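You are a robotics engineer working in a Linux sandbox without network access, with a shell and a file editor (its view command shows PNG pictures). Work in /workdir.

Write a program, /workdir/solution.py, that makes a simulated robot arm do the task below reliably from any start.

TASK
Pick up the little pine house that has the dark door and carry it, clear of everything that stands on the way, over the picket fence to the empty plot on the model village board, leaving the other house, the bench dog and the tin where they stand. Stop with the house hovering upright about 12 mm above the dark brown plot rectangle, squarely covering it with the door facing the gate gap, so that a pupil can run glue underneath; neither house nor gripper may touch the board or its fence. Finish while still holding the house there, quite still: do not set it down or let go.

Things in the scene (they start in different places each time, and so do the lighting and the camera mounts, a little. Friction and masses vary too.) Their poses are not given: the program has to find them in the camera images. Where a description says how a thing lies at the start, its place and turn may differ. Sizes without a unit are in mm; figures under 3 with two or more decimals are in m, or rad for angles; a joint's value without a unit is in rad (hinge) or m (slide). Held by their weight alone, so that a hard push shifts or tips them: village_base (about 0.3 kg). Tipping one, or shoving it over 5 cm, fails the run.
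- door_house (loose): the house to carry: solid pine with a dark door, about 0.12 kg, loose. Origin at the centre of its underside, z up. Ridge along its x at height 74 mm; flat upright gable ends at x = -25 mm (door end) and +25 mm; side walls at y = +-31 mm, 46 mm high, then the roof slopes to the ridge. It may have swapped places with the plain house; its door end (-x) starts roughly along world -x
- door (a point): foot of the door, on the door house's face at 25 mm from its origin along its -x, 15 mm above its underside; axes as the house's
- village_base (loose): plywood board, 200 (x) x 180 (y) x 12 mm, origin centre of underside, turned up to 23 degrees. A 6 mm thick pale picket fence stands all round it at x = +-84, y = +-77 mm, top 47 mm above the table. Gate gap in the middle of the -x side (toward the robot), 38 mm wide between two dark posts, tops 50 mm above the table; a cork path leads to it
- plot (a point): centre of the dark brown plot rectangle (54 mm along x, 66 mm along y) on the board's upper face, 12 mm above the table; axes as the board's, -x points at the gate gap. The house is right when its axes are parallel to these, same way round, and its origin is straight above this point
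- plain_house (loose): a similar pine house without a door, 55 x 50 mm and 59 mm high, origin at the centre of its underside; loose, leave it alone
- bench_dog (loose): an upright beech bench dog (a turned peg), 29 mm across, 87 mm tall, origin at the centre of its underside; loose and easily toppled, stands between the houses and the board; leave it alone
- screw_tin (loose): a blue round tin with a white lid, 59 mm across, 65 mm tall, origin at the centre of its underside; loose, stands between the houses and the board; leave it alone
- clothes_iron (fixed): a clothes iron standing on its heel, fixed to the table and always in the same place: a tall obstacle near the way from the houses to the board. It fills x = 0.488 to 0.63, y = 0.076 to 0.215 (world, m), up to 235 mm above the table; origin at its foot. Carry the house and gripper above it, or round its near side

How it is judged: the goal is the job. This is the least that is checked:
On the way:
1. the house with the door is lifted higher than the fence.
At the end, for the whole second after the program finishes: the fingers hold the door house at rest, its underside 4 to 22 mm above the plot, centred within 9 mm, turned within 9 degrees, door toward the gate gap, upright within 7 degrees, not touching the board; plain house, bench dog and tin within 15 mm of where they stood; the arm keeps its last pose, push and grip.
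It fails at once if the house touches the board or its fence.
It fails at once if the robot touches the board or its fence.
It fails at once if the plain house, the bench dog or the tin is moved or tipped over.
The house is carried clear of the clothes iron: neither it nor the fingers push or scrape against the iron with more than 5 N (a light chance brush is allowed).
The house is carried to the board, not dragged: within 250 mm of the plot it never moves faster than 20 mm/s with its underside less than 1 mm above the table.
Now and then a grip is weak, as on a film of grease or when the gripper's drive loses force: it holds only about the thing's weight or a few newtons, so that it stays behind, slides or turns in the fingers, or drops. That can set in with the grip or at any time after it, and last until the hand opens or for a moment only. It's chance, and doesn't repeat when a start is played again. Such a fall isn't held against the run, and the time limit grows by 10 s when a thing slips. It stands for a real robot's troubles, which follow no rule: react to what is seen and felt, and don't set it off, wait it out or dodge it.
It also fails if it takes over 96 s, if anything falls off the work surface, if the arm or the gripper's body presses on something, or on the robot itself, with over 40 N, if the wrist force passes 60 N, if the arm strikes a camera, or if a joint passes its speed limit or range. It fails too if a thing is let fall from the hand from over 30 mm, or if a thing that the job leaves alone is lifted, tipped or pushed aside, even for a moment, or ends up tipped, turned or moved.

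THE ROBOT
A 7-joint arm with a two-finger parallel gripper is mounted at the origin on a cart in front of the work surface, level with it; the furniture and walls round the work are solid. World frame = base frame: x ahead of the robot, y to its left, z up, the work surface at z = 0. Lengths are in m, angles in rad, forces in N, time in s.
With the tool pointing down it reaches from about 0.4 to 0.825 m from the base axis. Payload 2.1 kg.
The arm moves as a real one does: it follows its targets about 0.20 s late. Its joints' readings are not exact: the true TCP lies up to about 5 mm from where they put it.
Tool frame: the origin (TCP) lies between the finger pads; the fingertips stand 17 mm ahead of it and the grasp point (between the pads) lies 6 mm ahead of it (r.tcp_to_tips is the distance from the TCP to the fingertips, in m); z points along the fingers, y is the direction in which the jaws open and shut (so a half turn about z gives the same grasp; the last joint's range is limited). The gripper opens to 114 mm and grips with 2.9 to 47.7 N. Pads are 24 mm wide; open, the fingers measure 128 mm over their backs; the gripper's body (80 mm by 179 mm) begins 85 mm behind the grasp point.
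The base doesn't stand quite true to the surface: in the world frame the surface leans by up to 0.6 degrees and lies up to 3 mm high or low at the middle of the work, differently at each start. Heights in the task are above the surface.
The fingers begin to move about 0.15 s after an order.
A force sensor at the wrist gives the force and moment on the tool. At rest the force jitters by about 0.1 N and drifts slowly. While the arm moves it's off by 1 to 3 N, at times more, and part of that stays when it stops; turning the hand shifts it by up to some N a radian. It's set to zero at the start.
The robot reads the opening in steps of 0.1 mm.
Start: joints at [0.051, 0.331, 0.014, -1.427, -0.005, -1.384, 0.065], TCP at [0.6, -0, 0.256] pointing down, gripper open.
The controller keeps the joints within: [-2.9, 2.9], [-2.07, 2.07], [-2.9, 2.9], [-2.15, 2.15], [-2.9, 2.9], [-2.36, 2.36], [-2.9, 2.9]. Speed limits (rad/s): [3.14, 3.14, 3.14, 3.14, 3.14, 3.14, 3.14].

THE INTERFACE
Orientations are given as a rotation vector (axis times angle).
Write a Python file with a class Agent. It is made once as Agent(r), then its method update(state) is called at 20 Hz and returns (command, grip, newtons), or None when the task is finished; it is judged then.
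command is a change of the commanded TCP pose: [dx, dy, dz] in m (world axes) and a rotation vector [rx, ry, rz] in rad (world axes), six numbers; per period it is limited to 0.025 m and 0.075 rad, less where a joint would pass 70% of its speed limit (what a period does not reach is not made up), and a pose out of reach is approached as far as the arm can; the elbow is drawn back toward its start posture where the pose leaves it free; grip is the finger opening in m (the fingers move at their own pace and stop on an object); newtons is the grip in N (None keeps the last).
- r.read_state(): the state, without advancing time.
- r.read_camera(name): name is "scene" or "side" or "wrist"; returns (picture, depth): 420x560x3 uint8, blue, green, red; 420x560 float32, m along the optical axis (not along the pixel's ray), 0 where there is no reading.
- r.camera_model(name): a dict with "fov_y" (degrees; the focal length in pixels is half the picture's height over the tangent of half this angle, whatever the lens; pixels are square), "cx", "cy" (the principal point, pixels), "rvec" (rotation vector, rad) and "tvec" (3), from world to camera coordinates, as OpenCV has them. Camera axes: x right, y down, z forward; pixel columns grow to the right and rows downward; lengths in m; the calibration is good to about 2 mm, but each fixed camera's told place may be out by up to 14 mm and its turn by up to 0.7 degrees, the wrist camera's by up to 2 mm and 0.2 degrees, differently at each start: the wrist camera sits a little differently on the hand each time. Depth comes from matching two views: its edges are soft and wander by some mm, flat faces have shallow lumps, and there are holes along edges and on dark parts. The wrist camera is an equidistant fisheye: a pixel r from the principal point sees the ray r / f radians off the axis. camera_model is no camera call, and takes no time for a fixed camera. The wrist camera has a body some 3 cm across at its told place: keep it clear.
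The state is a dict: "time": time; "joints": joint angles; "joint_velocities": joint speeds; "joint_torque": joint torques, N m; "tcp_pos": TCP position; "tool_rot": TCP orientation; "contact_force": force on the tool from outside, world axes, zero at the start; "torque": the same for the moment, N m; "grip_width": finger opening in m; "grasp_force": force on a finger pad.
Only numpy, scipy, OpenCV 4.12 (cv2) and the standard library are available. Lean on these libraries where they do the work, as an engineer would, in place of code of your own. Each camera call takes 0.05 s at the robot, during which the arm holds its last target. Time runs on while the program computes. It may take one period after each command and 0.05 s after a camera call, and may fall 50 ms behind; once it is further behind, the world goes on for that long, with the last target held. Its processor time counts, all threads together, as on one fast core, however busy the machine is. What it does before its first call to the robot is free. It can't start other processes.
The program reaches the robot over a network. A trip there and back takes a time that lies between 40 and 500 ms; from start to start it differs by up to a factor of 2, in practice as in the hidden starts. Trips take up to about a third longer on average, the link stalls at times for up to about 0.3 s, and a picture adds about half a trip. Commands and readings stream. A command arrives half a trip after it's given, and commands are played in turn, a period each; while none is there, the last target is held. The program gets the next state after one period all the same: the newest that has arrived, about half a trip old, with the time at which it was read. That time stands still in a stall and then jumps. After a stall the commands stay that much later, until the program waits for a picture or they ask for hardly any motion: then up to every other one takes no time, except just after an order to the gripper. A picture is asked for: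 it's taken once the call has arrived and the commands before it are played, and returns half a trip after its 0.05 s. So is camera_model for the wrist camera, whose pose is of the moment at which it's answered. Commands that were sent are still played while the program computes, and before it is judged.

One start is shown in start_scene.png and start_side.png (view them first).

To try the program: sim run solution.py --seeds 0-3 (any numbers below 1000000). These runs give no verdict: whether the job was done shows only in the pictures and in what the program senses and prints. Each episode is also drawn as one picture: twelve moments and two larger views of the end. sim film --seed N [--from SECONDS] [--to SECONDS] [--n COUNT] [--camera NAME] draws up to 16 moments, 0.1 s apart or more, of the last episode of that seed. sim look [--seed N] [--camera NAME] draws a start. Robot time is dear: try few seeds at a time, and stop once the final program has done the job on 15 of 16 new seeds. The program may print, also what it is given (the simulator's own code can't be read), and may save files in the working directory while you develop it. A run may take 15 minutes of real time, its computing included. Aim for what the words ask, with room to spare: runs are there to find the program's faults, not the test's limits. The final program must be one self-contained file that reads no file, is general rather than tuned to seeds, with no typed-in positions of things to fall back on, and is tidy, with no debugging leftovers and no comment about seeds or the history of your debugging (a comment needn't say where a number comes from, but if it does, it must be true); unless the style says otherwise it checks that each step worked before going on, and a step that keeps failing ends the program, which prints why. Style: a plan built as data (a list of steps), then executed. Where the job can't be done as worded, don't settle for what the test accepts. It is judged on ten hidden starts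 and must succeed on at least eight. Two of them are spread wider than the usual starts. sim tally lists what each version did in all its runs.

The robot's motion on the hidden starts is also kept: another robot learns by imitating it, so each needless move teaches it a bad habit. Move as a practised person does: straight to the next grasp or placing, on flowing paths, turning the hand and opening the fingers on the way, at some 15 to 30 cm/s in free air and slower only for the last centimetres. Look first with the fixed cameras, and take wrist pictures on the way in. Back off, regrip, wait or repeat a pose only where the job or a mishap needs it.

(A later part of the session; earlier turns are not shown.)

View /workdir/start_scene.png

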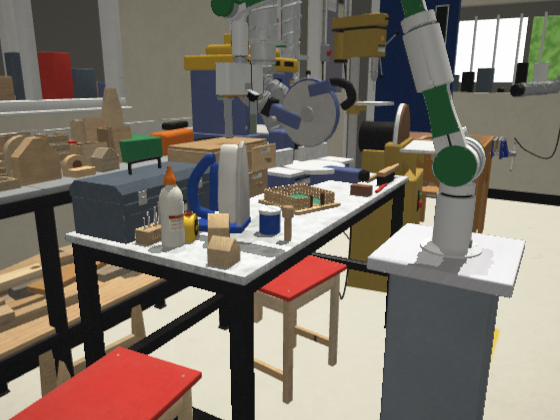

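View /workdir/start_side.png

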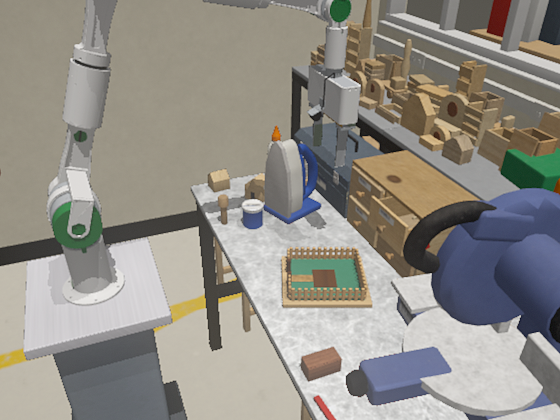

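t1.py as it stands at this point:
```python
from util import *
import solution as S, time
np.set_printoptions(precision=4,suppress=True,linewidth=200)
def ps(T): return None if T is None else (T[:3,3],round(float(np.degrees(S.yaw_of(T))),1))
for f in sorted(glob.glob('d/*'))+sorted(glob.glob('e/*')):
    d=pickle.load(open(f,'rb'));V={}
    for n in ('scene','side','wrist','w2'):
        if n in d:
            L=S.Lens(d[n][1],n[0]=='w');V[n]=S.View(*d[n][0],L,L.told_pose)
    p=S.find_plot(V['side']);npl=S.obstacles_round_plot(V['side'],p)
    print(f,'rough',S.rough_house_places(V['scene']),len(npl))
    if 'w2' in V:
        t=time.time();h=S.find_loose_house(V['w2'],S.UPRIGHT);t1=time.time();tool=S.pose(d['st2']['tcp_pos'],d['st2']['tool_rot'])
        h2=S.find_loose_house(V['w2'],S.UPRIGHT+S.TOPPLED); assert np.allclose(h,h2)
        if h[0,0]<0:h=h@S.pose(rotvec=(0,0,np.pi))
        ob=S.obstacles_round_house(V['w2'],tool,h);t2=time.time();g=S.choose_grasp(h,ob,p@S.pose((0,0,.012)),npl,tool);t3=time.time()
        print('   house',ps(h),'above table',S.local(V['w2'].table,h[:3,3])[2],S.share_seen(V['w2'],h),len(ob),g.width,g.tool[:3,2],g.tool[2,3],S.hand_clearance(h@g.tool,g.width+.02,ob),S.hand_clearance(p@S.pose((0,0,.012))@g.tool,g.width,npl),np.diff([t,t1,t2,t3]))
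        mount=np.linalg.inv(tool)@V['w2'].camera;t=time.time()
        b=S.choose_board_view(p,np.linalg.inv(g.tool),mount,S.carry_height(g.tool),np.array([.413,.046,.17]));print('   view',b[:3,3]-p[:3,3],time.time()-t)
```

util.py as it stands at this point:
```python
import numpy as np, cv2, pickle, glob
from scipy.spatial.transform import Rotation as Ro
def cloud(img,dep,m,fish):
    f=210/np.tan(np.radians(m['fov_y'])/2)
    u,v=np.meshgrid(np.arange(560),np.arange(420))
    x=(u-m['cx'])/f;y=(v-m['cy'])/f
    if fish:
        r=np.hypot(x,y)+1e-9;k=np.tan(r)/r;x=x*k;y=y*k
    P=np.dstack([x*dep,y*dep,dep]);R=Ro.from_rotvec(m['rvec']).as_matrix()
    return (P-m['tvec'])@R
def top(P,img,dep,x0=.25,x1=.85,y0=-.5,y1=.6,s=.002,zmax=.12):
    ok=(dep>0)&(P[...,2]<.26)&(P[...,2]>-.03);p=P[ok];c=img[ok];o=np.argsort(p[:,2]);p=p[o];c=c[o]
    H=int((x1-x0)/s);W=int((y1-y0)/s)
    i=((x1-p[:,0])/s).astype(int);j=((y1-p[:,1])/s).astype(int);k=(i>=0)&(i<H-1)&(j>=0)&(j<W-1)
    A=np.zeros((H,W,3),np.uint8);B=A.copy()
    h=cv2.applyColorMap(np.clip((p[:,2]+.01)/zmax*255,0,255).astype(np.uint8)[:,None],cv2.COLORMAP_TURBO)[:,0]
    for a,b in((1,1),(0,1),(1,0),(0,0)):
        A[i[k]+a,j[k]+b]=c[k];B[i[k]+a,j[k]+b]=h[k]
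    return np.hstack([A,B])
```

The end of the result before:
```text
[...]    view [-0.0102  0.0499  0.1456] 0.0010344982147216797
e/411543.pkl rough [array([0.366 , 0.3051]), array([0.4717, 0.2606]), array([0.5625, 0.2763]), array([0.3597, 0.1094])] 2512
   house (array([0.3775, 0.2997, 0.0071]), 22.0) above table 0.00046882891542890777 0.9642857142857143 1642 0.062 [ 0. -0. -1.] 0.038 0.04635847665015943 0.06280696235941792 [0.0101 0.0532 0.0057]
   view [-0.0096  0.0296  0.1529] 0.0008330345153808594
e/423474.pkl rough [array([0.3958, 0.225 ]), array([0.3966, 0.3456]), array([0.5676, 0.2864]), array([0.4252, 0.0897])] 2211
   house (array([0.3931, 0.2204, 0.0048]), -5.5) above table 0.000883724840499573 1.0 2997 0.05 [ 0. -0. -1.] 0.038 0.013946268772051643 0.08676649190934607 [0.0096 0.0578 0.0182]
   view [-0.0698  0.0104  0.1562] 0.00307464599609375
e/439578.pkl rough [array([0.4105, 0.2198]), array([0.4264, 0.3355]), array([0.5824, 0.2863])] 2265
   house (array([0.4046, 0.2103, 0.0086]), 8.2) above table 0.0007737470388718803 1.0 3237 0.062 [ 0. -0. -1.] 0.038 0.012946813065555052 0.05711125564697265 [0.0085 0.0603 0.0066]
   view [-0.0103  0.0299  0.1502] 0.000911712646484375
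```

```bash
cd /workdir; cat >> t1.py <<'E'
        T=h@S.pointing_down((0,0,.038));q=S.local(T,ob);dd=np.min([S.box_distance(q,l,hh) for l,hh in S.hand_boxes(.082)],axis=0);k=np.argsort(dd)[:2];print('   nearest',dd[k],S.local(h,ob[k]).ravel())
E
python3 t1.py | grep -A3 ^e/
cat > dbg_tail.py <<'E'


import pickle, os
_Base = Agent
def _ps(T): return np.round(T[:3,3]*1000,1).tolist(), np.round(np.degrees(Rotation.from_matrix(T[:3,:3]).as_rotvec()),1).tolist()
class Agent(_Base):
    def __init__(s, r):
        s.log=[]; s.pics=[]; s.marks=[]
        super().__init__(r)
        s.key=int(r.camera_model('scene')['tvec'][0]*1e6); s.models={n:r.camera_model(n) for n in('scene','side')}
        print('key',s.key)
    def look(s,name):
        rd=s.robot.read_camera(name); s.state=s.robot.read_state(); lens=s.lenses[name]
        cam=s.tool@s.mount if name=='wrist' else lens.told_pose
        s.pics.append((name,rd,cam,s.tool,s.state['time'],s.held))
        v=View(*rd,lens,cam)
        if name=='wrist': print('  t %.2f pic: lag %s table z %.1f'%(s.state['time'],np.round((s.tool-s.target)[:3,3]*1000,1),transform(v.table,np.r_[s.tool[:2,3],0])[2]*1000))
        return v
    def locate_house(s):
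        super().locate_house(); print('  house',_ps(s.house),'grasp',s.grasp.width,np.round(s.grasp.tool[:3,2],2),'room %.1f'%(1000*hand_clearance(s.house@s.grasp.tool,s.grasp.width+.02,s.near_house)))
    def see_held_house(s,v):
        b=s.held; o=super().see_held_house(v); print('  in hand change',_ps(np.linalg.inv(b)@s.held),'F %.1f w %.1f'%(s.state['grasp_force'],s.state['grip_width']*1000),'house/plot',_ps(np.linalg.inv(s.plot)@s.tool@s.held),'level %.1f'%(1000*local(s.plot,transform(v.table,board_level(v)))[2])); return o
    def update(s,st):
        s.log.append((st,s.target,s.opening))
        o=super().update(st)
        if o is None:
            pickle.dump(dict(log=s.log,pics=s.pics,mount=s.mount,models=s.models,plot=s.plot,held=s.held),open('r/%d.pkl'%s.key,'wb'))
        return o
E
mkdir -p r; cat solution.py dbg_tail.py > dbg.py; sim run dbg.py --seeds 6-9
```

```text
e/387693.pkl rough [array([0.4665, 0.2605]), array([0.3561, 0.3552]), array([0.5524, 0.2912]), array([0.6282, 0.337 ])] 2537
   house (array([0.4839, 0.2492, 0.0056]), 41.7) above table 0.0006928897629815478 0.9821428571428571 3512 0.05 [-0.     -0.3894 -0.9211] 0.049526365964017306 0.010037883320806483 0.008841182423077264 [0.0104 0.06   0.0745]
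   view [0.0698 0.0319 0.1829] 0.010122299194335938
   nearest [-0.0133 -0.0132] [-0.0226 -0.0767  0.154  -0.0226 -0.0768  0.179 ]
e/402197.pkl rough [array([0.427 , 0.3409]), array([0.386 , 0.2502]), array([0.5576, 0.2764])] 2738
   house (array([0.4415, 0.3391, 0.0083]), 6.7) above table 0.0010929696561396605 0.9821428571428571 1745 0.062 [ 0. -0. -1.] 0.038 0.023387223296543923 0.04495248992875433 [0.0102 0.0603 0.0067]
   view [-0.0302  0.0296  0.1538] 0.0010824203491210938
   nearest [0.0234 0.0237] [ 0.124  -0.0399  0.1653  0.1246 -0.035   0.1646]
e/410347.pkl rough [array([0.3862, 0.2953]), array([0.4623, 0.3511]), array([0.5676, 0.2814])] 2168
   house (array([0.3951, 0.2817, 0.0009]), -36.8) above table 0.0008624240414526911 0.9821428571428571 2539 0.062 [ 0. -0. -1.] 0.038 0.016306380013038333 0.07802065177398892 [0.0107 0.0622 0.0069]
   view [-0.0102  0.0499  0.1456] 0.00115203857421875
   nearest [0.0163 0.0177] [0.018  0.0642 0.0389 0.0177 0.0641 0.0139]
e/411543.pkl rough [array([0.366 , 0.3051]), array([0.4717, 0.2606]), array([0.5625, 0.2763]), array([0.3597, 0.1094])] 2512
   house (array([0.3775, 0.2997, 0.0071]), 22.0) above table 0.00046882891542890777 0.9642857142857143 1642 0.062 [ 0. -0. -1.] 0.038 0.04635847665015943 0.06280696235941792 [0.0092 0.0544 0.0086]
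   view [-0.0096  0.0296  0.1529] 0.001294851303100586
   nearest [0.0464 0.0464] [ 0.0575 -0.0579  0.0221  0.0576 -0.0578  0.0471]
e/423474.pkl rough [array([0.3958, 0.225 ]), array([0.3966, 0.3456]), array([0.5676, 0.2864]), array([0.4252, 0.0897])] 2211
   house (array([0.3931, 0.2204, 0.0048]), -5.5) above table 0.000883724840499573 1.0 2997 0.05 [ 0. -0. -1.] 0.038 0.013946268772051643 0.08676649190934607 [0.0126 0.0678 0.0227]
   view [-0.0698  0.0104  0.1562] 0.0035500526428222656
   nearest [0.0035 0.0036] [ 0.1041 -0.0385  0.1798  0.1042 -0.0386  0.2048]
e/439578.pkl rough [array([0.4105, 0.2198]), array([0.4264, 0.3355]), array([0.5824, 0.2863])] 2265
   house (array([0.4046, 0.2103, 0.0086]), 8.2) above table 0.0007737470388718803 1.0 3237 0.062 [ 0. -0. -1.] 0.038 0.012946813065555052 0.05711125564697265 [0.0097 0.0615 0.0067]
   view [-0.0103  0.0299  0.1502] 0.0009255409240722656
   nearest [0.0129 0.013 ] [ 0.1071 -0.0478  0.2265  0.1071 -0.0479  0.2015]
seed 6: ran (15.14 s, 0.12 s of it while the program computed)
  peaks (forces smoothed over 0.04 s; joint_speed as a share of its limit): {'wrist_N': 5.73, 'joint_speed': 0.18}
  printed:
    key 439578
      t 4.15 pic: lag [-0.3 -4.5  0. ] table z 6.8
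      house ([403.8, 210.0, 7.7], [0.1, 0.1, 8.4]) grasp 0.062 [ 0. -0. -1.] room 13.5
      t 9.28 pic: lag [-0.1 -3.6 -0.1] table z 6.6
      in hand change ([1.6, -4.3, 1.3], [-0.0, 0.1, -0.1]) F 30.0 w 61.8 house/plot ([-10.3, 21.1, 113.1], [-0.3, 0.1, -0.2]) level -2.2
      t 11.53 pic: lag [-0.1 -3.9 -0.1] table z 6.4
      in hand change ([-0.3, -0.2, -0.1], [-0.3, 0.0, 0.2]) F 30.0 w 61.8 house/plot ([-0.1, -4.3, 11.8], [-0.6, 0.1, 0.1]) level -0.3
      t 12.59 pic: lag [-0.  -3.9  0.2] table z 7.4
      in hand change ([0.3, -0.0, 0.0], [0.1, -0.3, 0.1]) F 30.0 w 61.8 house/plot ([0.8, -4.1, 12.2], [-0.3, -0.3, -0.1]) level 0.8
      t 13.66 pic: lag [-1.  -3.8 -0.2] table z 7.0
      in hand change ([-0.1, 0.3, -0.0], [0.3, 0.0, -0.4]) F 30.0 w 61.8 house/plot ([-0.7, -3.8, 11.8], [-0.0, 0.1, -0.6]) level 0.3
    The house hovers over its plot.
seed 7: ran (12.94 s, 0.1 s of it while the program computed)
  peaks (forces smoothed over 0.04 s; joint_speed as a share of its limit): {'wrist_N': 5.54, 'joint_speed': 0.18}
  printed:
    key 402197
      t 4.12 pic: lag [-1.  -4.6  0.4] table z 6.7
      house ([441.6, 339.9, 8.0], [0.5, -0.6, 5.8]) grasp 0.062 [ 0. -0. -1.] room 27.4
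      t 9.38 pic: lag [-1.3 -2.7  0. ] table z 4.2
      in hand change ([0.4, -3.4, 0.9], [-0.4, -0.3, -0.1]) F 30.0 w 61.8 house/plot ([-16.2, 21.7, 117.0], [-0.7, -0.1, -0.1]) level 0.1
      t 11.37 pic: lag [-0.9 -3.8  0.4] table z 4.3
      in hand change ([0.1, 0.2, -0.1], [0.2, -0.3, 0.1]) F 30.0 w 61.8 house/plot ([-0.1, -3.9, 12.3], [-0.1, -0.1, 0.1]) level 0.1
    The house hovers over its plot.
seed 8: ran (13.37 s, 0.13 s of it while the program computed)
  peaks (forces smoothed over 0.04 s; joint_speed as a share of its limit): {'wrist_N': 5.6, 'joint_speed': 0.39}
  printed:
    key 423474
      t 3.74 pic: lag [-1.3 -3.5  0.2] table z 2.6
      house ([392.8, 219.8, 3.6], [-0.2, -0.1, -5.5]) grasp 0.05 [ 0. -0. -1.] room 14.0
      t 9.65 pic: lag [-1.5 -2.3  0.2] table z 3.9
      in hand change ([-0.6, -1.6, 1.2], [-0.7, -0.9, -0.3]) F 30.0 w 49.9 house/plot ([-69.4, 21.0, 119.8], [-0.8, -1.1, -0.3]) level 2.7
      t 11.93 pic: lag [-1.1 -3.1  0.2] table z 3.4
      in hand change ([-0.3, 0.1, -0.0], [0.2, 0.2, 0.1]) F 30.0 w 49.9 house/plot ([-1.8, -2.8, 12.1], [0.0, -0.2, -0.0]) level -0.9
    The house hovers over its plot.
seed 9: ran (57.39 s, 0.53 s of it while the program computed)
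  peaks (forces smoothed over 0.04 s; joint_speed as a share of its limit): {'wrist_N': 5.48, 'joint_speed': 0.54}
  printed:
    key 387693
      t 3.85 pic: lag [-0.7 -4.3  3.5] table z 3.5
      house ([483.2, 248.4, 4.0], [-0.3, 0.0, 41.4]) grasp 0.05 [-0.   -0.39 -0.92] room 11.1
      t 9.48 pic: lag [1.  0.  4.6] table z 4.8
      in hand change ([-1.8, 3.7, 0.1], [-0.2, -0.5, -0.6]) F 29.9 w 49.9 house/plot ([-83.0, 53.7, 130.1], [-0.5, -0.3, -0.4]) level 5.8
      t 11.90 pic: lag [ 0.4 -3.1  4.5] table z 3.8
      in hand change ([-0.1, 0.1, -0.1], [0.1, -0.0, 0.2]) F 29.9 w 49.9 house/plot ([-0.5, -3.3, 16.3], [-0.2, 0.2, -0.1]) level -1.2
      t 12.85 pic: lag [ 0.2 -3.2  3.8] table z 4.4
      in hand change ([0.2, 0.1, 0.0], [-0.0, -0.2, -0.0]) F 29.9 w 49.9 house/plot ([-0.6, -3.4, 15.8], [-0.3, 0.1, -0.3]) level -0.8
      t 13.80 pic: lag [ 0.2 -3.1  4.5] table z 4.7
      in hand change ([-0.0, -0.2, -0.0], [-0.2, 0.0, -0.5]) F 29.9 w 49.9 house/plot ([-0.7, -3.6, 16.5], [-0.5, 0.3, -0.7]) level -0.5
      t 14.76 pic: lag [ 0.6 -3.1  4.8] table z 4.3
      in hand change ([-0.1, -0.0, 0.0], [0.1, 0.0, 0.2]) F 29.9 w 49.9 house/plot ([-0.4, -3.5, 16.8], [-0.3, 0.2, -0.0]) level -0.9
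    15.2 s, confirm_hover: the house does not stay in place
      t 18.92 pic: lag [ 0.7 -2.   4.9] table z 4.8
      house ([517.8, -87.0, 17.5], [-0.4, -0.0, 14.6]) grasp 0.062 [ 0. -0. -1.] room 12.2
      t 23.88 pic: lag [ 0.2 -3.   4.6] table z 5.3
      in hand change ([2.5, -2.8, -0.2], [-0.4, 0.0, -0.1]) F 30.0 w 61.7 house/plot ([-29.1, -9.9, 116.6], [-0.7, -0.3, -0.3]) level 0.1
      t 25.90 pic: lag [ 0.5 -3.   4.8] table z 4.4
      in hand change ([0.0, 0.3, 0.0], [0.3, -0.1, 0.1]) F 30.0 w 61.7 house/plot ([0.2, -3.0, 16.9], [0.1, -0.5, -0.0]) level -1.0
      t 26.85 pic: lag [ 0.4 -3.2  4.6] table z 4.9
      in hand change ([-0.3, -0.4, 0.0], [-0.5, 0.2, 0.0]) F 30.0 w 61.7 house/plot ([-0.3, -3.8, 16.6], [-0.7, -0.1, -0.1]) level -0.5
      t 27.81 pic: lag [ 0.2 -3.   4. ] table z 4.8
      in hand change ([0.1, 0.0, -0.0], [0.1, -0.2, -0.0]) F 30.0 w 61.7 house/plot ([-0.2, -3.3, 16.0], [-0.2, -0.4, -0.2]) level -0.5
      t 28.76 pic: lag [-0.7 -3.   3.9] table z 4.9
      in hand change ([0.0, 0.3, -0.1], [0.3, 0.0, -0.1]) F 30.0 w 61.7 house/plot ([-1.1, -2.7, 15.8], [0.1, -0.2, -0.3]) level -0.5
    29.2 s, confirm_hover: the house does not stay in place
      t 32.12 pic: lag [ 0.6 -3.1  4.6] table z 5.3
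      house ([527.7, -81.7, 18.0], [-0.4, -0.1, 11.9]) grasp 0.062 [ 0. -0. -1.] room 15.7
      t 37.17 pic: lag [ 0.4 -2.9  4.6] table z 5.4
      in hand change ([2.8, -2.5, -0.7], [-0.0, -0.0, 0.7]) F 29.9 w 61.7 house/plot ([-28.6, -10.0, 115.0], [-0.3, -0.3, 0.6]) level 0.1
      t 39.25 pic: lag [ 0.6 -3.   4.8] table z 4.5
      in hand change ([-0.3, -0.1, -0.0], [-0.1, -0.1, -0.1]) F 29.9 w 61.7 house/plot ([-0.1, -3.4, 16.8], [-0.4, -0.4, -0.3]) level -0.9
      t 40.21 pic: lag [-0.9 -2.7  3.8] table z 4.8
      in hand change ([-0.0, 0.1, -0.0], [0.0, 0.2, -0.1]) F 29.9 w 61.7 house/plot ([-1.3, -2.7, 15.8], [-0.2, -0.0, -0.2]) level -0.6
      t 41.16 pic: lag [ 1.3 -3.2  4.5] table z 4.9
      in hand change ([0.0, -0.2, -0.0], [-0.2, -0.0, -0.1]) F 29.9 w 61.7 house/plot ([0.9, -3.9, 16.5], [-0.5, -0.3, -0.3]) level -0.5
      t 42.12 pic: lag [-0.1 -3.4  4.4] table z 4.9
      in hand change ([0.1, 0.3, 0.0], [0.3, -0.0, 0.1]) F 29.9 w 61.7 house/plot ([-0.5, -3.3, 16.4], [-0.0, -0.3, -0.1]) level -0.6
    42.6 s, confirm_hover: the house does not stay in place
      t 45.48 pic: lag [ 0.7 -2.8  4.6] table z 5.3
      house ([519.3, -80.0, 17.7], [-0.4, -0.1, 12.0]) grasp 0.062 [ 0. -0. -1.] room 17.2
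      t 50.43 pic: lag [ 0.4 -2.9  4.6] table z 5.3
      in hand change ([2.7, -1.7, -0.5], [-0.2, 0.1, 0.1]) F 30.0 w 61.7 house/plot ([-28.5, -9.3, 115.3], [-0.5, -0.2, -0.1]) level -0.0
      t 52.49 pic: lag [ 0.5 -3.2  4.8] table z 4.5
      in hand change ([-0.1, 0.0, 0.1], [-0.1, -0.1, 0.0]) F 30.0 w 61.7 house/plot ([-0.0, -3.5, 16.8], [-0.4, -0.5, -0.2]) level -0.9
      t 53.44 pic: lag [-0.7 -3.   3.9] table z 5.1
      in hand change ([0.4, 0.1, -0.0], [0.1, -0.3, -0.1]) F 30.0 w 61.7 house/plot ([-0.7, -2.9, 15.8], [-0.2, -0.5, -0.3]) level -0.3
      t 54.39 pic: lag [ 0.4 -3.1  4.6] table z 4.9
      in hand change ([-0.4, -0.0, -0.0], [0.1, 0.3, -0.0]) F 30.0 w 61.7 house/plot ([-0.4, -3.4, 16.6], [-0.2, -0.0, -0.2]) level -0.5
      t 55.33 pic: lag [ 0.8 -3.1  4.1] table z 4.4
      in hand change ([0.2, -0.1, -0.0], [-0.1, -0.1, 0.3]) F 30.0 w 61.7 house/plot ([0.5, -3.6, 16.1], [-0.4, -0.3, 0.1]) level -1.1
    55.8 s, confirm_hover: the house does not stay in place
    Giving up: confirm_hover keeps failing.
seed 6 drawn, picture: /workdir/pics/film_16_6.png
seed 7 drawn, picture: /workdir/pics/film_16_7.png
seed 8 drawn, picture: /workdir/pics/film_16_8.png
seed 9 drawn, picture: /workdir/pics/film_16_9.png
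4 run
```

View /workdir/pics/film_16_7.png

```bash
cd /workdir; cat > show.py <<'E'
from util import *
import sys
rows=[]
for k in sys.argv[1:]:
    d=pickle.load(open(f'r/{k}.pkl','rb'));ims=[p[1][0] for p in d['pics'] if p[0]=='wrist'][:6]
    while len(ims)%3: ims.append(ims[0]*0)
    rows+=[np.hstack(ims[i:i+3]) for i in range(0,len(ims),3)]
cv2.imwrite('a.png',np.vstack(rows))
E
cat > lg.py <<'E'
from util import *
import sys
np.set_printoptions(precision=1,suppress=True,linewidth=200)
d=pickle.load(open(f'r/{sys.argv[1]}.pkl','rb'))
for st,T,o in d['log']:
    if float(sys.argv[2])<st['time']<float(sys.argv[3]): print('%.2f'%st['time'],T[:3,3]*1e3,st['tcp_pos']*1e3,st['contact_force'],'o %.1f w %.1f F %.1f'%(o*1e3,st['grip_width']*1e3,st['grasp_force']))
E
python3 show.py 402197 423474; python3 lg.py 402197 5 7.6
```

View /workdir/a.png

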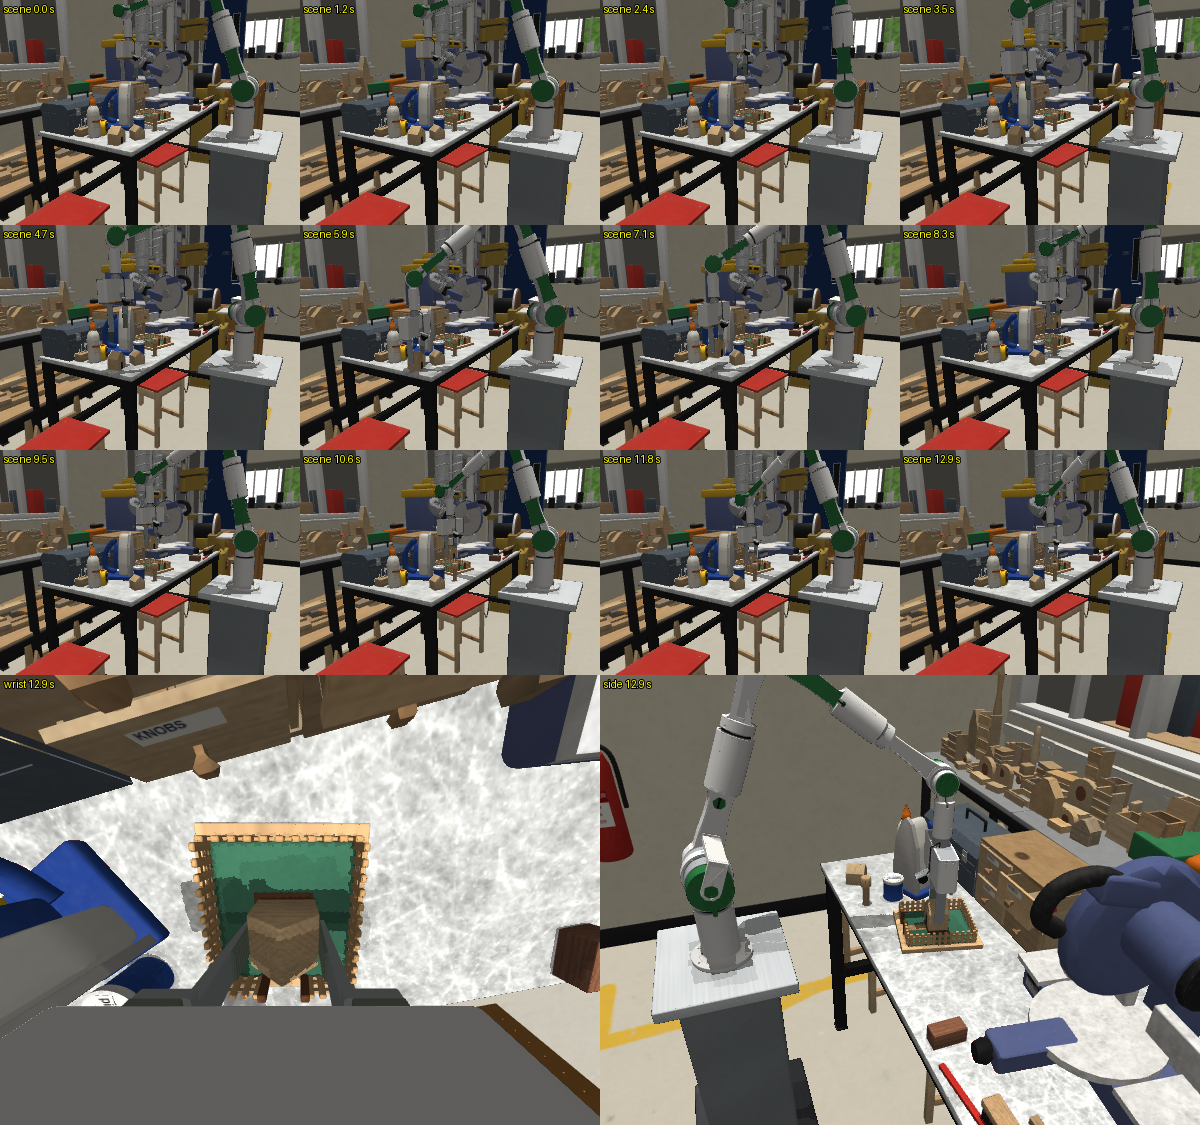

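```text
5.03 [441.2 339.6  61.9] [431.6 340.5 160.3] [0.1 0.8 1. ] o 82.0 w 82.0 F 0.0
5.08 [441.2 339.6  58.2] [434.3 339.7 150.8] [0.  1.5 1.2] o 82.0 w 82.0 F 0.0
5.12 [441.2 339.6  55.4] [436.7 339.  140.3] [0.4 0.8 0.1] o 82.0 w 82.0 F 0.0
5.17 [441.2 339.6  52.9] [438.6 338.2 129. ] [ 1.1 -2.1 -0.8] o 82.0 w 82.0 F 0.0
5.22 [441.2 339.6  50.4] [440.  337.3 117.5] [0.4 0.2 0.5] o 82.0 w 82.0 F 0.0
5.28 [441.2 339.6  48.3] [441.2 336.4 106.2] [ 0.1 -0.9 -0.6] o 82.0 w 82.0 F 0.0
5.33 [441.2 339.6  46.8] [442.  335.5  95.7] [-0.8 -0.6 -0.4] o 82.0 w 82.0 F 0.0
5.38 [441.2 339.6  46.1] [442.2 335.2  86.4] [ 0.5 -1.2 -0.9] o 82.0 w 82.0 F 0.0
5.42 [441.2 339.6  46. ] [442.2 335.2  78.4] [-0.   0.2 -0.5] o 82.0 w 82.0 F 0.0
5.47 [441.2 339.6  46. ] [442.2 335.1  71.8] [ 0.2  0.8 -0.3] o 0.0 w 82.0 F 0.0
5.53 [441.2 339.6  46. ] [442.  335.   66.4] [-0.2  0.8  0.8] o 0.0 w 82.0 F 0.0
5.58 [441.2 339.6  46. ] [441.8 335.   61.9] [ 0.   0.4 -0.9] o 0.0 w 82.0 F 0.0
5.62 [441.2 339.6  46. ] [441.6 335.   58.2] [ 0.1 -0.2 -0.6] o 0.0 w 82.0 F 0.0
5.67 [441.2 339.6  46. ] [441.4 335.   55.1] [ 0.1 -0.4 -0.6] o 0.0 w 82.0 F 0.0
5.72 [441.2 339.6  46. ] [441.1 335.1  52.5] [-0.5  0.4 -0.2] o 0.0 w 82.0 F 0.0
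5.78 [441.2 339.6  46. ] [440.8 335.2  50.5] [-0.7  0.4  0.2] o 0.0 w 82.0 F 0.0
5.83 [441.2 339.6  46. ] [440.6 335.3  49.1] [-0.8 -0.   0.2] o 0.0 w 82.0 F 0.0
5.88 [441.2 339.6  46. ] [440.5 335.4  48.2] [-0.1  0.4  0.3] o 0.0 w 82.0 F 0.0
5.92 [441.2 339.6  46. ] [440.4 335.4  47.6] [-0.   0.2 -0.2] o 0.0 w 79.8 F 0.0
5.97 [441.2 339.6  46. ] [440.3 335.5  47.2] [-0.3 -0.  -0. ] o 0.0 w 74.7 F 0.0
6.03 [441.2 339.6  46. ] [440.2 335.5  46.9] [0.  0.3 0.2] o 0.0 w 68.5 F 0.0
6.08 [441.2 339.6  46. ] [440.  335.7  46.7] [ 0.1  0.9 -0. ] o 0.0 w 62.0 F 1.7
6.12 [441.2 339.6  46. ] [440.  335.6  46.7] [0.3 0.  1.8] o 0.0 w 61.8 F 30.0
6.17 [441.2 339.6  46. ] [440.  335.6  46.7] [0.2 0.6 2.7] o 0.0 w 61.8 F 30.0
6.22 [441.2 339.6  46.4] [440.  335.6  46.7] [0.5 0.7 3.6] o 0.0 w 61.8 F 30.0
6.28 [441.2 339.6  47.6] [439.9 335.6  46.7] [0.8 1.1 4.6] o 0.0 w 61.8 F 30.0
6.33 [441.2 339.6  50.3] [439.9 335.6  46.7] [0.8 0.7 4.6] o 0.0 w 61.8 F 30.0
6.38 [441.2 339.6  54.5] [439.9 335.6  46.7] [0.5 0.7 4.9] o 0.0 w 61.8 F 30.0
6.42 [441.2 339.6  60.6] [439.9 335.6  46.7] [0.3 0.7 5.3] o 0.0 w 61.8 F 30.0
6.47 [441.2 339.6  68.5] [439.9 335.6  46.7] [0.2 0.4 5.9] o 0.0 w 61.8 F 30.0
6.53 [441.2 339.6  78.1] [439.9 335.6  46.7] [0.2 0.4 5.6] o 0.0 w 61.8 F 30.0
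6.58 [441.2 339.6  89.5] [439.9 335.6  46.7] [0.3 0.5 5.5] o 0.0 w 61.8 F 30.0
6.62 [441.2 339.6 102.3] [439.9 335.6  46.7] [0.4 0.6 4.2] o 0.0 w 61.8 F 30.0
6.67 [441.2 339.5 115.9] [439.6 335.4  46.7] [0.7 0.4 2.1] o 0.0 w 61.8 F 30.0
6.72 [440.8 338.1 129.2] [438.7 334.8  46.8] [-0.1  0.2 -0.1] o 0.0 w 61.8 F 30.0
6.77 [440.  334.8 141.1] [437.6 334.1  47.1] [-0.  -0.3 -1.4] o 0.0 w 61.8 F 30.0
6.83 [438.7 329.6 151.2] [436.6 333.2  49.5] [-0.4 -0.7 -2.2] o 0.0 w 61.8 F 30.0
6.88 [437.  322.5 159.2] [436.7 333.   54.5] [-0.1 -0.8 -2. ] o 0.0 w 61.8 F 30.0
6.92 [434.8 313.4 165.3] [437.5 333.6  61.5] [-0.4 -0.6 -1.6] o 0.0 w 61.8 F 30.0
6.97 [432.  302.3 169.3] [438.7 334.5  70.2] [-0.4  0.1  0.2] o 0.0 w 61.8 F 30.0
7.03 [428.9 289.7 171.3] [439.  334.7  80.1] [-0.4  0.7 -0.5] o 0.0 w 61.8 F 30.0
7.08 [425.7 276.3 171.6] [439.1 334.7  91. ] [-0.7  0.4 -0.9] o 0.0 w 61.8 F 30.0
7.12 [422.7 262.6 171.6] [439.2 334.6 102.7] [-1.   0.8 -1.2] o 0.0 w 61.8 F 30.0
7.17 [420.1 248.9 171.6] [438.7 333.9 114.6] [ 0.1  0.5 -0.3] o 0.0 w 61.8 F 30.0
7.22 [417.9 235.  171.6] [437.9 332.1 126.1] [-0.3  0.3  0.6] o 0.0 w 61.8 F 30.0
7.28 [416.2 221.2 171.6] [436.7 328.6 136.6] [1.2 1.3 0.8] o 0.0 w 61.8 F 30.0
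7.33 [414.8 207.2 171.6] [435.2 323.3 145.9] [ 0.2  1.5 -1.4] o 0.0 w 61.8 F 30.0
7.38 [413.8 193.3 171.6] [434.5 316.9 154.6] [-0.5  1.1  0. ] o 0.0 w 61.8 F 30.0
7.42 [413.2 179.3 171.6] [433.3 308.6 161.3] [ 0.1  0.2 -0.8] o 0.0 w 61.8 F 30.0
7.47 [413.  165.3 171.6] [430.8 297.9 165.6] [-0.1  0.9 -1.4] o 0.0 w 61.8 F 30.0
7.53 [413.  151.3 171.6] [428.3 286.1 168.4] [-0.2 -0.2 -0.5] o 0.0 w 61.8 F 30.0
7.58 [413.  137.3 171.6] [425.8 273.5 170.2] [ 0.2  0.8 -0.9] o 0.0 w 61.8 F 30.0
```

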